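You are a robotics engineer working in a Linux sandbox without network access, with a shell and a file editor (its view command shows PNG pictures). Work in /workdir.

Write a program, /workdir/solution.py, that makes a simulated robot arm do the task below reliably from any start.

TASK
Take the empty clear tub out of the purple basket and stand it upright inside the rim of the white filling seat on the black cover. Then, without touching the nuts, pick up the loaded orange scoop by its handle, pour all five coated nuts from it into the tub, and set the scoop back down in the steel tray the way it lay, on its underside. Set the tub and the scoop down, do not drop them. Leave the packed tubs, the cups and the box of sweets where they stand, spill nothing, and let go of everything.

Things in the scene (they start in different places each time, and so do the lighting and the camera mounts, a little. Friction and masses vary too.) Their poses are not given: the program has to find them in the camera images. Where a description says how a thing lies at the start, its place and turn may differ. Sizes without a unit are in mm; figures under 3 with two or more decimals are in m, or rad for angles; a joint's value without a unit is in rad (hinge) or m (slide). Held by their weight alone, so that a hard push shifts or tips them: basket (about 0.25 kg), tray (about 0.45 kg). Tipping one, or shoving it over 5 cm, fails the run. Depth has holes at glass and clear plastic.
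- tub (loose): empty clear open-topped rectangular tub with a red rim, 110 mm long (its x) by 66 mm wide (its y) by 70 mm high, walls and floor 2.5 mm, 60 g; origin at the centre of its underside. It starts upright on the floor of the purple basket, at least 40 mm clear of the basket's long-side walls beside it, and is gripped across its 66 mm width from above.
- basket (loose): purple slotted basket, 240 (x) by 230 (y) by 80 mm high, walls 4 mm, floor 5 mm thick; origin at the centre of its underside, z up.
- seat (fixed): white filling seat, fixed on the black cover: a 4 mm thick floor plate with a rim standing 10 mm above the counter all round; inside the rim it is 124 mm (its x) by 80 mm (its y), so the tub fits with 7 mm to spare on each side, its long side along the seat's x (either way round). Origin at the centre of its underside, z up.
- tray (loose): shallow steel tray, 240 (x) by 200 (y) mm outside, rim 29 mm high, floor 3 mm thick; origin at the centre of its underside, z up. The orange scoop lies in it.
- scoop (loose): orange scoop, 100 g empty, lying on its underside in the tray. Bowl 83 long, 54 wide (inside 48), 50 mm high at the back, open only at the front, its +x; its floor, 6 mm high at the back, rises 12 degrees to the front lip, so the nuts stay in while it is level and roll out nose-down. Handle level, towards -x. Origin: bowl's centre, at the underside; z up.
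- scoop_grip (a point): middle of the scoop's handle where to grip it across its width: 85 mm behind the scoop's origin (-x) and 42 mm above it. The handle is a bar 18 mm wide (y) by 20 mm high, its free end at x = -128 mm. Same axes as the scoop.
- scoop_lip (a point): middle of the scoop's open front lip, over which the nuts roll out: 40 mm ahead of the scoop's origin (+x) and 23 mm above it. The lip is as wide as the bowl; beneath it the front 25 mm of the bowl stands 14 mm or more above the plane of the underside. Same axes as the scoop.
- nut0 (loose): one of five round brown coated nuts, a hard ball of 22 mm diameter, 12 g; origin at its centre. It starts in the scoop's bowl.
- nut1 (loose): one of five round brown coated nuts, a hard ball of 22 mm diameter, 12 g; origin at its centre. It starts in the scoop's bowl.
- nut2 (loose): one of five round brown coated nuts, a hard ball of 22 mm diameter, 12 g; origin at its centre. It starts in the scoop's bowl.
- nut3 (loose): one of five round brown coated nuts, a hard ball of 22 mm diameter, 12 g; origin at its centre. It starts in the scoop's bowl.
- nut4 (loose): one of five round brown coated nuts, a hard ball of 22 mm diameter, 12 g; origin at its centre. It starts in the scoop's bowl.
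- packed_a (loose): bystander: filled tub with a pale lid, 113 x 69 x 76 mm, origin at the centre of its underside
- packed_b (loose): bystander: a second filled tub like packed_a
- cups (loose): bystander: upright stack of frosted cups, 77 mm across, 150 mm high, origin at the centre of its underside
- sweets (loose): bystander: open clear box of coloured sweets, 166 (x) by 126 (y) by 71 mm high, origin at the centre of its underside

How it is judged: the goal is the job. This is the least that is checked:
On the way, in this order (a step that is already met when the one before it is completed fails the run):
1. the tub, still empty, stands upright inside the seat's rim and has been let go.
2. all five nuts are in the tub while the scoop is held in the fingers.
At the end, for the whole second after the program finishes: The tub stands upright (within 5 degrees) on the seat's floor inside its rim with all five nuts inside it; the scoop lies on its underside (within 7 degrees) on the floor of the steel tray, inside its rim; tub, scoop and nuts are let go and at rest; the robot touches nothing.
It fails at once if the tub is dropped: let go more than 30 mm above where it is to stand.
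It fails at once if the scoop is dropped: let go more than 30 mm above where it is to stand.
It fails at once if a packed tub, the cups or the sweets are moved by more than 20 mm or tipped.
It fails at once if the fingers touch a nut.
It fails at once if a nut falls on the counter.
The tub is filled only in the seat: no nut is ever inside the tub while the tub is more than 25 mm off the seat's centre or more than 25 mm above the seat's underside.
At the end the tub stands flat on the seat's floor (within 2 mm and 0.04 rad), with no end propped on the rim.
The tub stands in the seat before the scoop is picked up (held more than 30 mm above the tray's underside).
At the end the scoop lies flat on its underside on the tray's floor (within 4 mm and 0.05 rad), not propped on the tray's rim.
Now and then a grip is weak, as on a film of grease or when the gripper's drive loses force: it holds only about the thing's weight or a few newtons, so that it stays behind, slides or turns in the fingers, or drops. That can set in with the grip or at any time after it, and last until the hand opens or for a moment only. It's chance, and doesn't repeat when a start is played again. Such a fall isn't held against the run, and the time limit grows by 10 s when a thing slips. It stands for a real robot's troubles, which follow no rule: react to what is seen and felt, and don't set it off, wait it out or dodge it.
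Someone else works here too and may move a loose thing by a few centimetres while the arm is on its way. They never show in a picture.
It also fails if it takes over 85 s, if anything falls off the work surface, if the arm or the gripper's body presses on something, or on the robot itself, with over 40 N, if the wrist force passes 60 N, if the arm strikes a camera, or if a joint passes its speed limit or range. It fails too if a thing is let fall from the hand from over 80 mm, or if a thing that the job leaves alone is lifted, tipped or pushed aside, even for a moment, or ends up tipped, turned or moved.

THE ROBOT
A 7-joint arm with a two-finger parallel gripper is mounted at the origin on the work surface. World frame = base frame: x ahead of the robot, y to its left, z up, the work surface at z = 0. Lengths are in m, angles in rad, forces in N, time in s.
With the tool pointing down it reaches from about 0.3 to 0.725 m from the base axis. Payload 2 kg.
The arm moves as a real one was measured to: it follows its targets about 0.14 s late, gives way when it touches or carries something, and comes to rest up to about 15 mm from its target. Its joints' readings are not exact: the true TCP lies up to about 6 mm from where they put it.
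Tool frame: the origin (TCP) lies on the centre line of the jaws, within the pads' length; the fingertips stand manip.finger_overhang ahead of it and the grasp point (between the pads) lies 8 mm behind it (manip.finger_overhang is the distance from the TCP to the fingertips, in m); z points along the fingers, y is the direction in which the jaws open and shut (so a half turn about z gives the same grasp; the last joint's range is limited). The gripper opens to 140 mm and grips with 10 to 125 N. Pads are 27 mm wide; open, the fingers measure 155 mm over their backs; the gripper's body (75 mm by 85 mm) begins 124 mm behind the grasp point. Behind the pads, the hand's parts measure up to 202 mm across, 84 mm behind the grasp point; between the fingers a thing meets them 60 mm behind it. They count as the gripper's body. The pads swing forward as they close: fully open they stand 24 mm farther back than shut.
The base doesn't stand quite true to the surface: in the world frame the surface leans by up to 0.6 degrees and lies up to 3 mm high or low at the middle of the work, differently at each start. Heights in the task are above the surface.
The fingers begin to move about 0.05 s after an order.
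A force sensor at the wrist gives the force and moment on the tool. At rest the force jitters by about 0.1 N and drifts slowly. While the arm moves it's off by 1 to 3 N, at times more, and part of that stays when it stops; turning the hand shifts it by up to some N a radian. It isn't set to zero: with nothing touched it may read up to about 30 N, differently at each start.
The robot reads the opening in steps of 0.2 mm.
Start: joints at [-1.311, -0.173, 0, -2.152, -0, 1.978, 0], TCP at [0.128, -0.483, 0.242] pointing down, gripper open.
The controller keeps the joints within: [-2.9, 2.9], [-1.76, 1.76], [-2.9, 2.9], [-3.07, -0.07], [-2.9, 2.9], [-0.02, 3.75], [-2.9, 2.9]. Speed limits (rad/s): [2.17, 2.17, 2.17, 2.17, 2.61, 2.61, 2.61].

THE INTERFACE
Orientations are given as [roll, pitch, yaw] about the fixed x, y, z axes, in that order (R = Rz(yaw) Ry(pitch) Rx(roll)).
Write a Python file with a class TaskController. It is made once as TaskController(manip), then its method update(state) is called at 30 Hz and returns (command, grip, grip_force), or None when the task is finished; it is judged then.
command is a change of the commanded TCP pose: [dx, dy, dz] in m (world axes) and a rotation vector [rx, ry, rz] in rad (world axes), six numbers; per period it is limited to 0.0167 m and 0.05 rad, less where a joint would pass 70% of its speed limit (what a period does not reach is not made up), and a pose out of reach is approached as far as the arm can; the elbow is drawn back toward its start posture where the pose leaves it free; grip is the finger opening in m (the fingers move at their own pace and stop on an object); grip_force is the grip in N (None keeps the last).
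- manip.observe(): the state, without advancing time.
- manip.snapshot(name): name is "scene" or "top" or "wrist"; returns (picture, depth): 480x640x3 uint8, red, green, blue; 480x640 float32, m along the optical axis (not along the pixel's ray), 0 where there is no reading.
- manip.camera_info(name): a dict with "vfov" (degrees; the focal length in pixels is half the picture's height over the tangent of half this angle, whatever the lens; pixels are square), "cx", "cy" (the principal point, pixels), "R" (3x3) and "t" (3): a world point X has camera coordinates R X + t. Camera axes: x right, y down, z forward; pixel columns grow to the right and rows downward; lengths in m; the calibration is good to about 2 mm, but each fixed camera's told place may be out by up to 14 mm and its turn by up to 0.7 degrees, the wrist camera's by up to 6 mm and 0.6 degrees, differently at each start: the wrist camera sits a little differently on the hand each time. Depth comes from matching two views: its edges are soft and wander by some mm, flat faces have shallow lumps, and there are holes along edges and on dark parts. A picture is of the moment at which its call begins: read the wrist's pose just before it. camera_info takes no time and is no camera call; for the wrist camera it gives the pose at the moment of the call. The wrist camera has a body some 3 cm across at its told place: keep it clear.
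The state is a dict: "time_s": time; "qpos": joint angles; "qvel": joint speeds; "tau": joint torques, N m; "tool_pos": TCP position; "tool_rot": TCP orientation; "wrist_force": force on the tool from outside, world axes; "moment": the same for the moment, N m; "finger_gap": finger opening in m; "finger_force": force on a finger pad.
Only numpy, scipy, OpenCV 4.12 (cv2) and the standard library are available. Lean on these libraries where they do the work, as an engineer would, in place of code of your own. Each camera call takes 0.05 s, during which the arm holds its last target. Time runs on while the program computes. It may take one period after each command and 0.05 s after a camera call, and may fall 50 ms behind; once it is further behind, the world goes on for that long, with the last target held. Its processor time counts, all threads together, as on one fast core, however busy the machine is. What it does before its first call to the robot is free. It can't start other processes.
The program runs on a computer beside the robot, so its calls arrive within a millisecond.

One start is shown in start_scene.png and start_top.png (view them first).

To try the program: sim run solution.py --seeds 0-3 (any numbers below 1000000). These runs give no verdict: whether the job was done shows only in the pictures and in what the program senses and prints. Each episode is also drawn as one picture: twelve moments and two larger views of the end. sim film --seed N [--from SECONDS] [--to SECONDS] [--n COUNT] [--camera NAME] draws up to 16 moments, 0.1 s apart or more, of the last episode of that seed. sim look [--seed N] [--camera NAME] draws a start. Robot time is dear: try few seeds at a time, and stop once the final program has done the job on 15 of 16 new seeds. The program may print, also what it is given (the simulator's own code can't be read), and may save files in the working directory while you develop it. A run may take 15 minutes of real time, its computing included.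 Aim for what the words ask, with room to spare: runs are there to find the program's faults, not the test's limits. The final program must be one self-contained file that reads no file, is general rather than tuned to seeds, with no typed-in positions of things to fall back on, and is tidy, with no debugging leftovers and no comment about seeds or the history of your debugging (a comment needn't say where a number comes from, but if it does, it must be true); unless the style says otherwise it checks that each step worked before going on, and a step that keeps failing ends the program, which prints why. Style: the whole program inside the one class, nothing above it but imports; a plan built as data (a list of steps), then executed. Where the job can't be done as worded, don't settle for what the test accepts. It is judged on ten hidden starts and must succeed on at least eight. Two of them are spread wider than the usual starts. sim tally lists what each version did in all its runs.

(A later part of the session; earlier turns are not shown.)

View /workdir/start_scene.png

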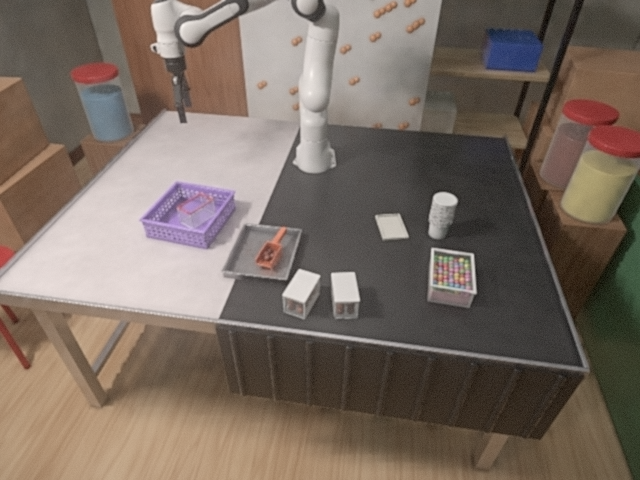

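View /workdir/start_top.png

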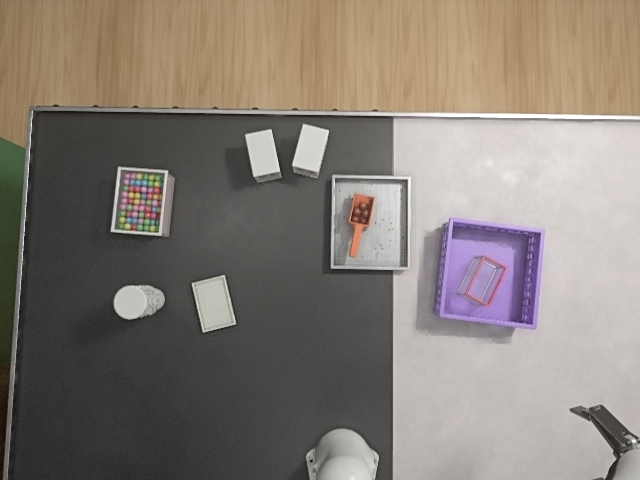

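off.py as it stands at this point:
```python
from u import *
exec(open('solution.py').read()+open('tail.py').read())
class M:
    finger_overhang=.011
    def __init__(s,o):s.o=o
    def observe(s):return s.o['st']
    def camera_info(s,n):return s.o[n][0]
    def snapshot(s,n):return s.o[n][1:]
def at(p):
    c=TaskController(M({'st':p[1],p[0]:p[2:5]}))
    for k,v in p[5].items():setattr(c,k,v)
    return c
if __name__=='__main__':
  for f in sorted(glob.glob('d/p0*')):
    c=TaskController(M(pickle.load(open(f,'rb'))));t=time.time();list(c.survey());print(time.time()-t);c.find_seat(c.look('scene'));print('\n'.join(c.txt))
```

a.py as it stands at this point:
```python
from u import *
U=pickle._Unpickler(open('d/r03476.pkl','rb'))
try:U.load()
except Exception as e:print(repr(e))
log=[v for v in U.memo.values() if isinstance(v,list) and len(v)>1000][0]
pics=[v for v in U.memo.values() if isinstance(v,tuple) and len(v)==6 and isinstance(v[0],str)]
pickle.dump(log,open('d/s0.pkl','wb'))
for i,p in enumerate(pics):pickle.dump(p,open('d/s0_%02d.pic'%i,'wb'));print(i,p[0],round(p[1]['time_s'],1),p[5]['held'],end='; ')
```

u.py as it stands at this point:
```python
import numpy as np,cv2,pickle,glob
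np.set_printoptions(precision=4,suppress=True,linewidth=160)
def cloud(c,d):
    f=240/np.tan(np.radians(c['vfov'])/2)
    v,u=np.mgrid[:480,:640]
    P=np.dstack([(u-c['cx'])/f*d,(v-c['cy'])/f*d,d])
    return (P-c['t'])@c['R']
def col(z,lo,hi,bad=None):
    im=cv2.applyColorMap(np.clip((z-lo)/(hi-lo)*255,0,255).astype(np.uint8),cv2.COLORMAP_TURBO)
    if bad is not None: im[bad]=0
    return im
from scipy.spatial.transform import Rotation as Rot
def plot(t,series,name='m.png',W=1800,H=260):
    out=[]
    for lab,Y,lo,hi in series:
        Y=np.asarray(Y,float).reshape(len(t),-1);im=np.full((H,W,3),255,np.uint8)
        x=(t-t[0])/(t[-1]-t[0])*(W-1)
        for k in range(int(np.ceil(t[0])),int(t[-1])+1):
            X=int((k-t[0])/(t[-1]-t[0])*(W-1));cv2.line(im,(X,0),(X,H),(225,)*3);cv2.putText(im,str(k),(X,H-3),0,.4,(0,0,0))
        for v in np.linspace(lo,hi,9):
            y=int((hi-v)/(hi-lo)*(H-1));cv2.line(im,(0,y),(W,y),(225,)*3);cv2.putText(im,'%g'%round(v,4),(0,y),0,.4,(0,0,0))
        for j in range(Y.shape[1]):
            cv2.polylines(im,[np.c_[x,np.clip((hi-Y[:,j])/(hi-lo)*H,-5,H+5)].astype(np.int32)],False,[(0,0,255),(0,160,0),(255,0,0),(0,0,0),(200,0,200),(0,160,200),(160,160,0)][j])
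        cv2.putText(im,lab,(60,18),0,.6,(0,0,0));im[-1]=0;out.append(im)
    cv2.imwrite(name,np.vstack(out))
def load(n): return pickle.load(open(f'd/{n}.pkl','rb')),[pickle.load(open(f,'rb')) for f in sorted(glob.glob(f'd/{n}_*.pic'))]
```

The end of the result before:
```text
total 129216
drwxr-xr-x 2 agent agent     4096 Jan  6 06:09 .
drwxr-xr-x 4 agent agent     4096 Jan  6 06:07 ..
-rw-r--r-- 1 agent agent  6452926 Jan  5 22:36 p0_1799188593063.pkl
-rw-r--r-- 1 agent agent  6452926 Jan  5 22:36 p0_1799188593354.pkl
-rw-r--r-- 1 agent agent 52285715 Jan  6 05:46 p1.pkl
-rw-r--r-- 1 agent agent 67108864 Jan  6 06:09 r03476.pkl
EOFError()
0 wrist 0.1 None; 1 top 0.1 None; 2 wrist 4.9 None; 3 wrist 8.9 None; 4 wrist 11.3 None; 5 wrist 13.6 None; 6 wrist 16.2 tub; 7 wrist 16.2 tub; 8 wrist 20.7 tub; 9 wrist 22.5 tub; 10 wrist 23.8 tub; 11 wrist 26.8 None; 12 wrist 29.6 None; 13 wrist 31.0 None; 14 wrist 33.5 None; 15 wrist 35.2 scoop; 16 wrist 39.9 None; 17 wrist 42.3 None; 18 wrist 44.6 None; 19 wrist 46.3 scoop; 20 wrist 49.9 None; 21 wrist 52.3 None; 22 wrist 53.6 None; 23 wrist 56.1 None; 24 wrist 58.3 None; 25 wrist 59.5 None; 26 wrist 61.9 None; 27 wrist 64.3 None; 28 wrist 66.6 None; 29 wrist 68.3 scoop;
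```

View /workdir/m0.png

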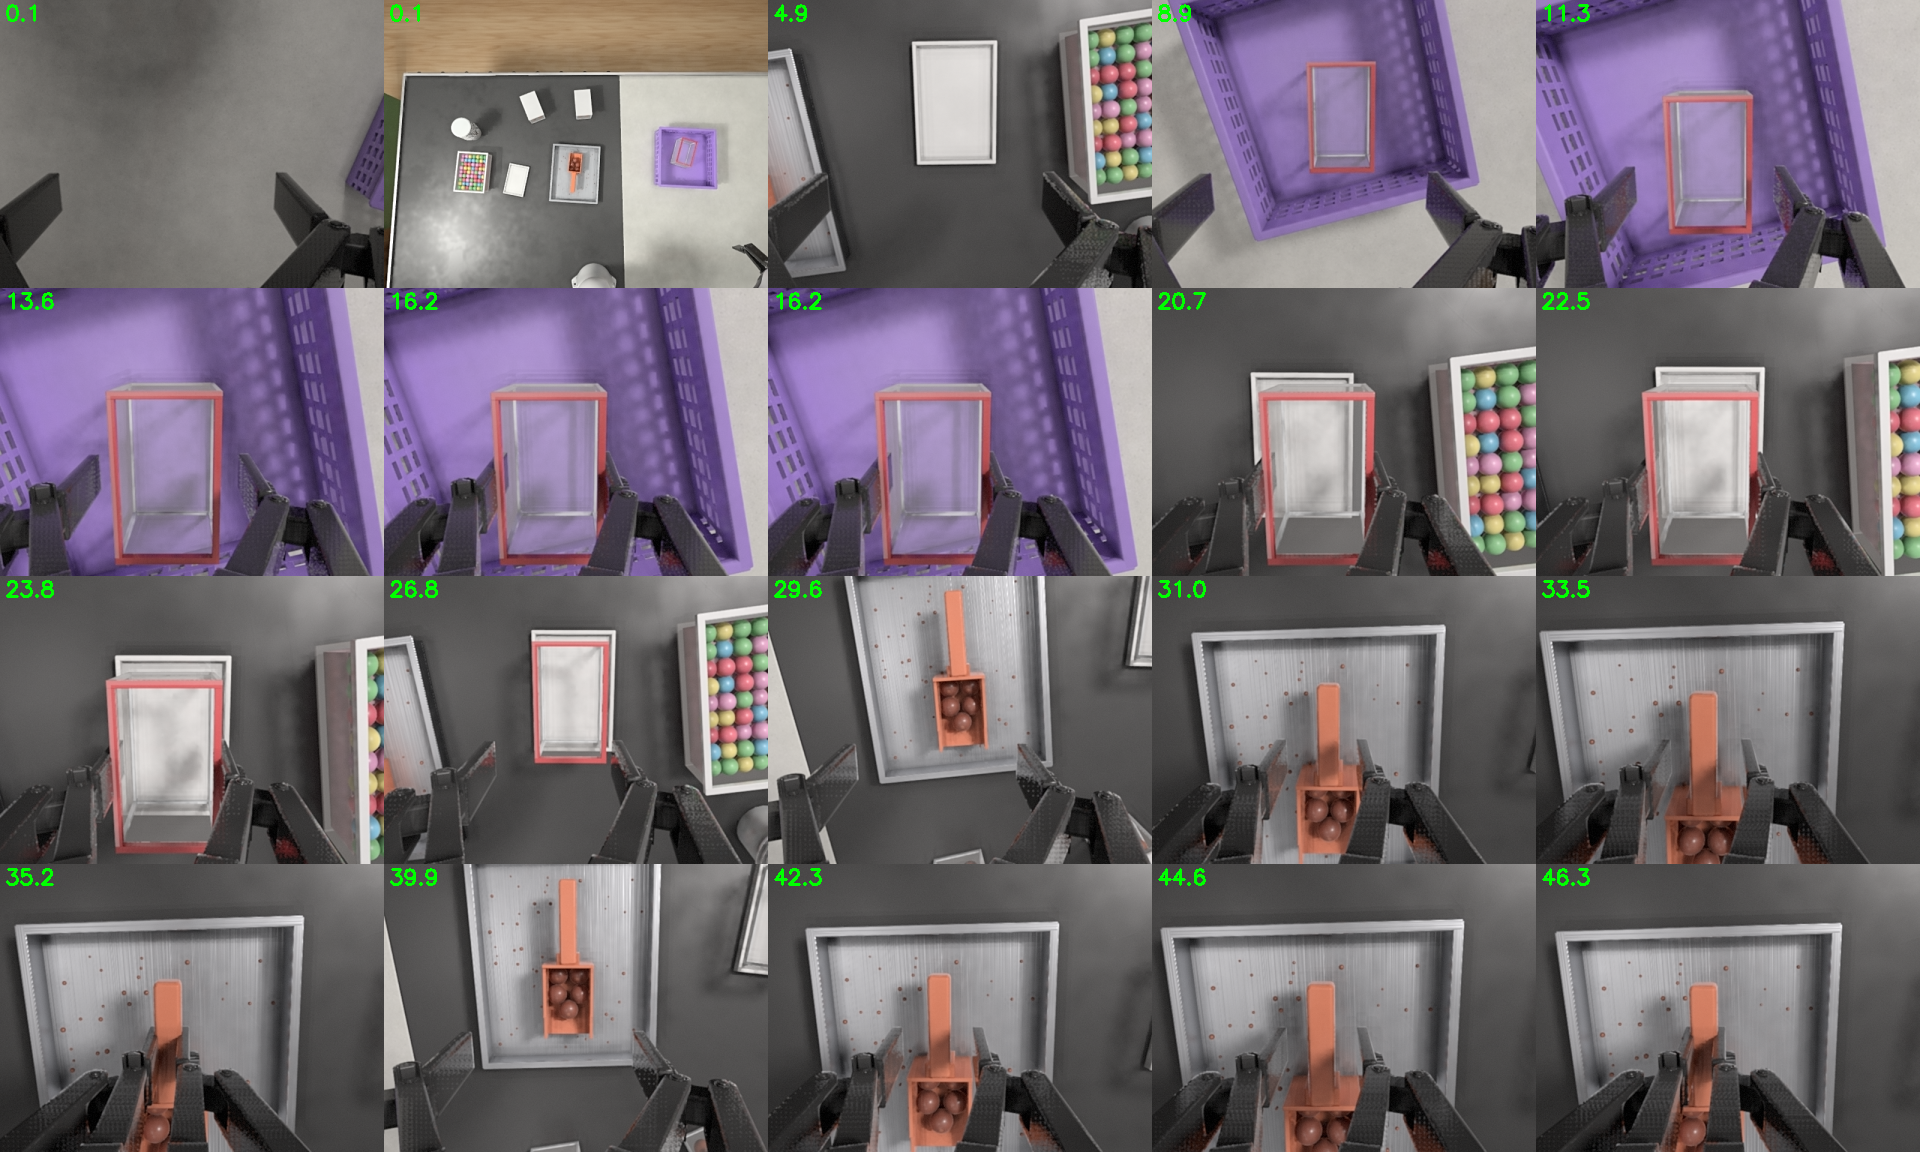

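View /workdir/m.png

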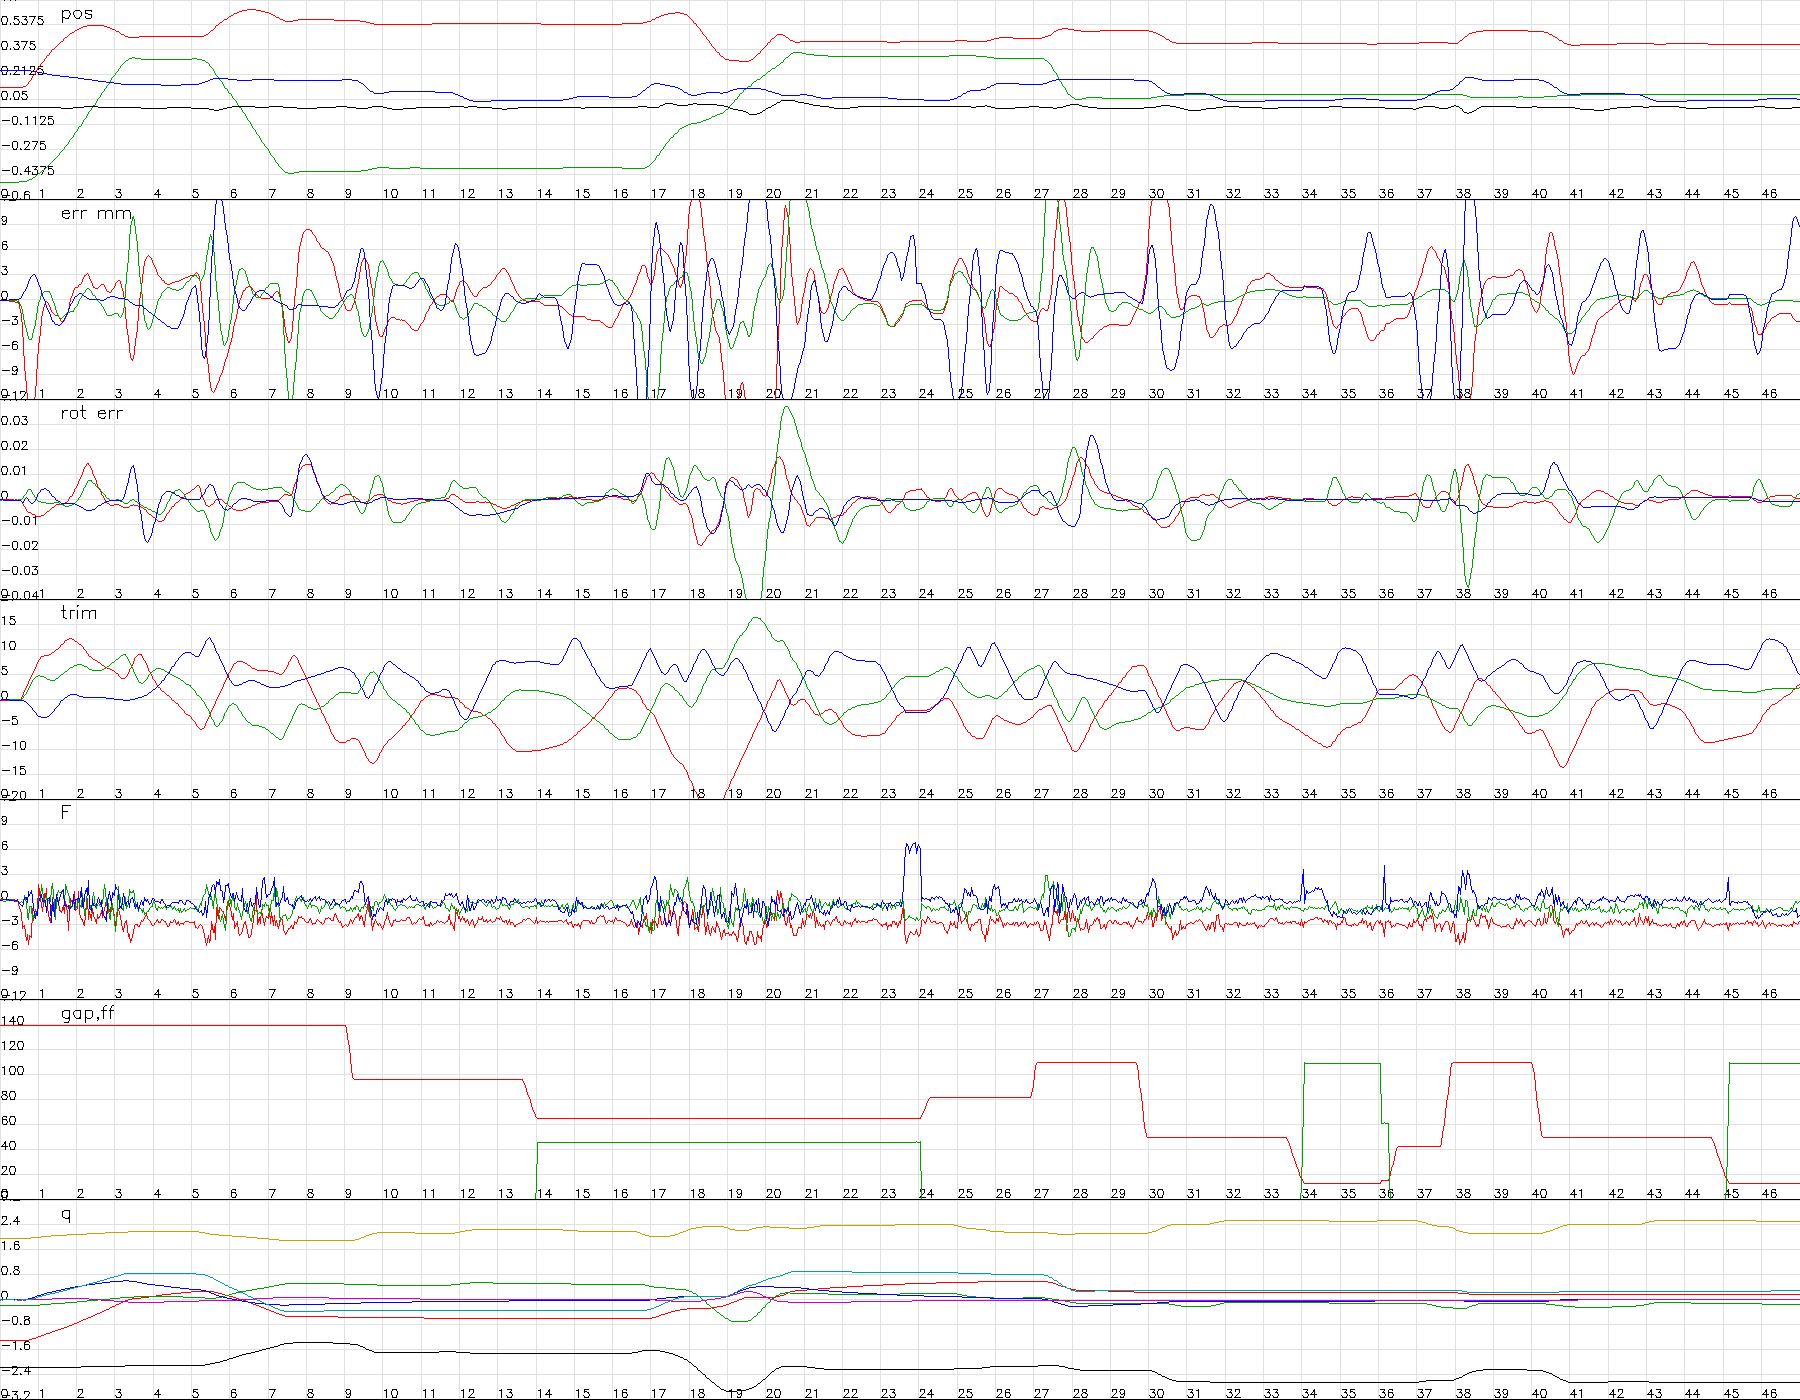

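```bash
cd /workdir; cat > a.py <<'E'
from off import *
log,pics=load('s0')
out=[]
for i,p in enumerate(pics):
    if i<3:continue
    c=at(p);v=c.look('wrist')
    if c.held:
        r=c.find_in_hand(v);print(p[1]['finger_gap'])
        if c.held=='scoop':
            m=c.orange(v);L=c.apply(np.linalg.inv(c.in_hand),v.local[m])
    elif i<12:c.find_tub(v,c.tub)
    else:
        r=c.find_scoop(v,c.scoop);c.update_tray(v);m=c.orange(v);L=c.apply(np.linalg.inv(r),v.points[m])
    if i in(12,13,14,15):
        I=np.full((700,1000,3),255,np.uint8)
        for k in range(-140,60,10):I[:,720+5*k]=200 if k else 100
        for k in range(0,60,10):I[300-5*k]=200
        for k in range(-30,31,10):I[520-5*k]=200
        U=np.clip(720+5000*L[:,0],0,999).astype(int)
        I[np.clip(300-5000*L[:,2],0,699).astype(int),U]=p[3][m][:,::-1];I[np.clip(520-5000*L[:,1],0,699).astype(int),U]=p[3][m][:,::-1];out.append(I)
    print(i,'\n'.join(c.txt))
cv2.imwrite('m0.png',np.vstack([np.hstack(out[:2]),np.hstack(out[2:])]))
E
python3 a.py
cat solution.py > probe2.py; cat >> probe2.py <<'E'
import pickle
Base=TaskController
class TaskController(Base):
    G=(0,.05,0);last=np.zeros(6);log=[]
    def servo(self,trim=True):
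        now = self.state["time_s"]
        self.past_goals.append((now, self.goal.copy()))
        times, goals = zip(*self.past_goals)
        due = np.array([np.interp(now - self.LAG, times, g) for g in np.transpose(goals)])
        limit = np.repeat([0.008, 0.03], 3)
        raw=due - self.coordinates(self.hand())
        error = np.clip(raw, -limit, limit)
        self.trim = self.trim + self.G[1] * error
        u=self.trim+self.G[0]*error+self.G[2]*(error-self.last);self.last=error
        self.log.append((now,raw,u,self.goal.copy()))
        target = self.pose(*(self.goal + u))
        shift = target[:3, 3] - self.sent[:3, 3]
        turn = Rotation.from_matrix(target[:3, :3] @ self.sent[:3, :3].T).as_rotvec()
        share = 1 / max(1, np.linalg.norm(shift) / 0.016, np.linalg.norm(turn) / 0.048)
        self.sent[:3, 3] += share * shift
        self.sent[:3, :3] = Rotation.from_rotvec(share * turn).as_matrix() @ self.sent[:3, :3]
        return share * np.r_[shift, turn]
    def execute(s):
        yield from s.move(s.pose(.12,-.48,.16,yaw=-1.3))
        for s.G in [(.6,.06,0),(1,.1,2),(1.5,.12,4),(2.5,.15,6),(1,.06,5)]:
            yield from s.move(s.pose(.12,-.48,.11,yaw=-1.3),speed=.09);yield from s.wait(1)
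            yield from s.move(s.pose(.12,-.48,.16,yaw=-1.3),s.pose(.05,-.55,.16,yaw=-1.1),speed=.22);yield from s.wait(1)
            yield from s.move(s.pose(.12,-.48,.16,yaw=-1.3),speed=.2);yield from s.wait(1)
        pickle.dump(s.log,open('d/g.pkl','wb'))
E
sim run probe2.py --seeds 1; python3 -c "
from u import *
t,e,u,g=map(np.array,zip(*pickle.load(open('d/g.pkl','rb'))))
plot(t,[('g',g[:,:3]-g[-1,:3],-.1,.1),('e',-e[:,:3]*1e3,-8,8),('r',-e[:,3:],-.02,.02),('u',u[:,:3]*1e3,-24,24)])"
```

View /workdir/m0.png

View /workdir/m.png

```text
3 8.93   fit tub 4071 [ 544.5 -396.1    9.4    1.1    0.4  161.8] 0.81 33ms
4 11.32   fit tub 6746 [ 544.6 -392.9   10.5    0.    -0.3  -17.6] 0.86 33ms
5 13.57   fit tub 10502 [ 544.7 -392.2   10.9    0.3   -0.4  -17.9] 0.92 25ms
0.064872
6 16.18   fit tub 6836 [  1.    0.  -37.8   0.   -0.7   0. ] 0.98 5ms
16.18 in hand tub [  0.8   0.  -38.3   0.   -0.    0. ] -> [  1.    0.  -37.8   0.   -0.7   0. ]
0.064872
7 16.23   fit tub 6727 [  0.8   0.  -37.9   0.   -0.6   0. ] 0.98 4ms
16.23 in hand tub [  1.    0.  -37.8   0.   -0.7   0. ] -> [  0.8   0.  -37.9   0.   -0.6   0. ]
0.064872
8 20.72   fit tub 6649 [  0.7   0.  -37.9   0.   -0.5   0. ] 0.98 4ms
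20.72 in hand tub [  0.8   0.  -37.9   0.   -0.6   0. ] -> [  0.7   0.  -37.9   0.   -0.5   0. ]
0.064872
9 22.50   fit tub 6700 [  0.6   0.  -37.8   0.   -0.6   0. ] 0.98 4ms
22.50 in hand tub [  0.7   0.  -37.9   0.   -0.5   0. ] -> [  0.6   0.  -37.8   0.   -0.6   0. ]
0.064872
10 23.78   fit tub 6976 [  0.2   0.  -37.7   0.   -0.6   0. ] 0.99 4ms
23.78 in hand tub [  0.6   0.  -37.8   0.   -0.6   0. ] -> [  0.2   0.  -37.7   0.   -0.6   0. ]
11 26.83   fit tub 4778 [429.7 332.9  11.5  -0.7  -0.2 -11.1] 0.79 27ms
12 29.58   fit scoop 9081 [506.2  77.1  12.1   0.9  -2.1  -5.3] 0.83 66ms
29.58   fit tray 13029 [459.9  76.1   6.4   0.    0.   -2.8] 0.96 6ms
13 31.03   fit scoop 13870 [504.5  76.8  11.6  -1.3  -1.7  -5.3] 0.81 51ms
31.03   fit tray 17207 [453.7  76.5   6.8   0.    0.   -3.7] 0.97 7ms
14 33.52   fit scoop 14421 [504.1  77.7  10.5  -1.   -0.9  -5.1] 0.86 57ms
33.52   fit tray 20784 [453.2  76.2   6.9   0.    0.   -3.9] 0.94 6ms
0.013038
15 35.17   fit scoop 6133 [ 86.    0.  -15.3   0.  -12.    0. ] 0.76 13ms
35.17 in hand scoop [ 83.5   0.  -35.6   0.    0.    0. ] -> [ 86.    0.  -15.3   0.  -12.    0. ]
16 39.92   fit scoop 9146 [501.   76.   11.5  -1.5  -1.8  -4.7] 0.81 64ms
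39.92   fit tray 12821 [460.6  75.1   6.4   0.    0.   -3.9] 0.95 5ms
17 42.30   fit scoop 14836 [500.5  77.3  12.1   0.7  -2.   -5.2] 0.82 54ms
42.30   fit tray 16244 [453.8  78.3   6.8   0.    0.   -3.2] 0.98 7ms
18 44.62   fit scoop 14220 [499.6  77.7  10.5  -0.2  -0.9  -4.4] 0.86 43ms
44.62   fit tray 19572 [453.5  77.1   6.9   0.    0.   -3.5] 0.92 6ms
0.013196999999999999
19 46.30   fit scoop 6092 [ 87.2   0.  -14.6   0.  -12.1   0. ] 0.75 12ms
46.30 in hand scoop [ 85.5   0.  -34.7   0.    0.    0. ] -> [ 87.2   0.  -14.6   0.  -12.1   0. ]
20 49.88   fit scoop 9219 [500.9  79.6  11.    5.   -1.5  -4.2] 0.84 47ms
49.88   fit tray 13272 [460.5  75.5   6.4   0.    0.   -3.5] 0.96 4ms
21 52.27   fit scoop 14627 [498.9  78.4  11.7   4.   -1.8  -4.9] 0.83 61ms
52.27   fit tray 16807 [453.7  75.7   6.9   0.    0.   -3.8] 0.95 8ms
22 53.62   fit scoop 14163 [499.1  80.1  12.    2.3  -2.   -3.5] 0.81 60ms
53.62   fit tray 16558 [453.7  75.7   6.8   0.    0.   -3.5] 0.97 7ms
23 56.12   fit scoop 14061 [499.9  75.6  29.1 -15.2 -10.1   0.2] 0.73 89ms
56.12   fit tray 19585 [453.4  81.1   7.    0.    0.   -3.4] 0.95 12ms
24 58.27   fit scoop 14614 [497.7  73.9  10.8  -4.5  -1.3  -5.1] 0.82 53ms
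58.27   fit tray 16173 [453.9  80.2   6.8   0.    0.   -2.6] 0.96 8ms
25 59.52   fit scoop 14970 [498.8  76.8  12.    0.3  -1.9  -4.4] 0.83 63ms
59.52   fit tray 16767 [453.3  76.5   6.9   0.    0.   -3.7] 0.97 7ms
26 61.88   fit scoop 9214 [500.3  76.   11.6  -0.5  -1.9  -4.9] 0.84 60ms
61.88   fit tray 12958 [460.4  75.8   6.4   0.    0.   -3.5] 0.95 5ms
27 64.27   fit scoop 14714 [498.8  76.7  11.9   0.5  -1.8  -4.7] 0.83 42ms
64.27   fit tray 16457 [453.6  75.9   6.8   0.    0.   -3.7] 0.98 7ms
28 66.62   fit scoop 14034 [498.5  79.1  10.4  -1.2  -0.8  -2.8] 0.88 61ms
66.62   fit tray 19293 [453.3  77.9   6.9   0.    0.   -3.2] 0.95 8ms
0.013196999999999999
29 68.32   fit scoop 6115 [ 87.1   0.  -14.4   0.  -12.    0. ] 0.73 12ms
68.32   fit scoop 6115 [ 87.1   0.  -15.3   0.   -1.3   0. ] 0.92 75ms
68.32 in hand scoop [ 85.5   0.  -34.5   0.    0.    0. ] -> [ 87.1   0.  -15.3   0.   -1.3   0. ]
seed 1: ran (31.77 s)
  peaks (forces smoothed over 0.04 s; joint_speed as a share of its limit): {'wrist_N': 4.65, 'joint_speed': 0.4}
seed 1 drawn, picture: /workdir/pics/film_5_1.png
1 run
```

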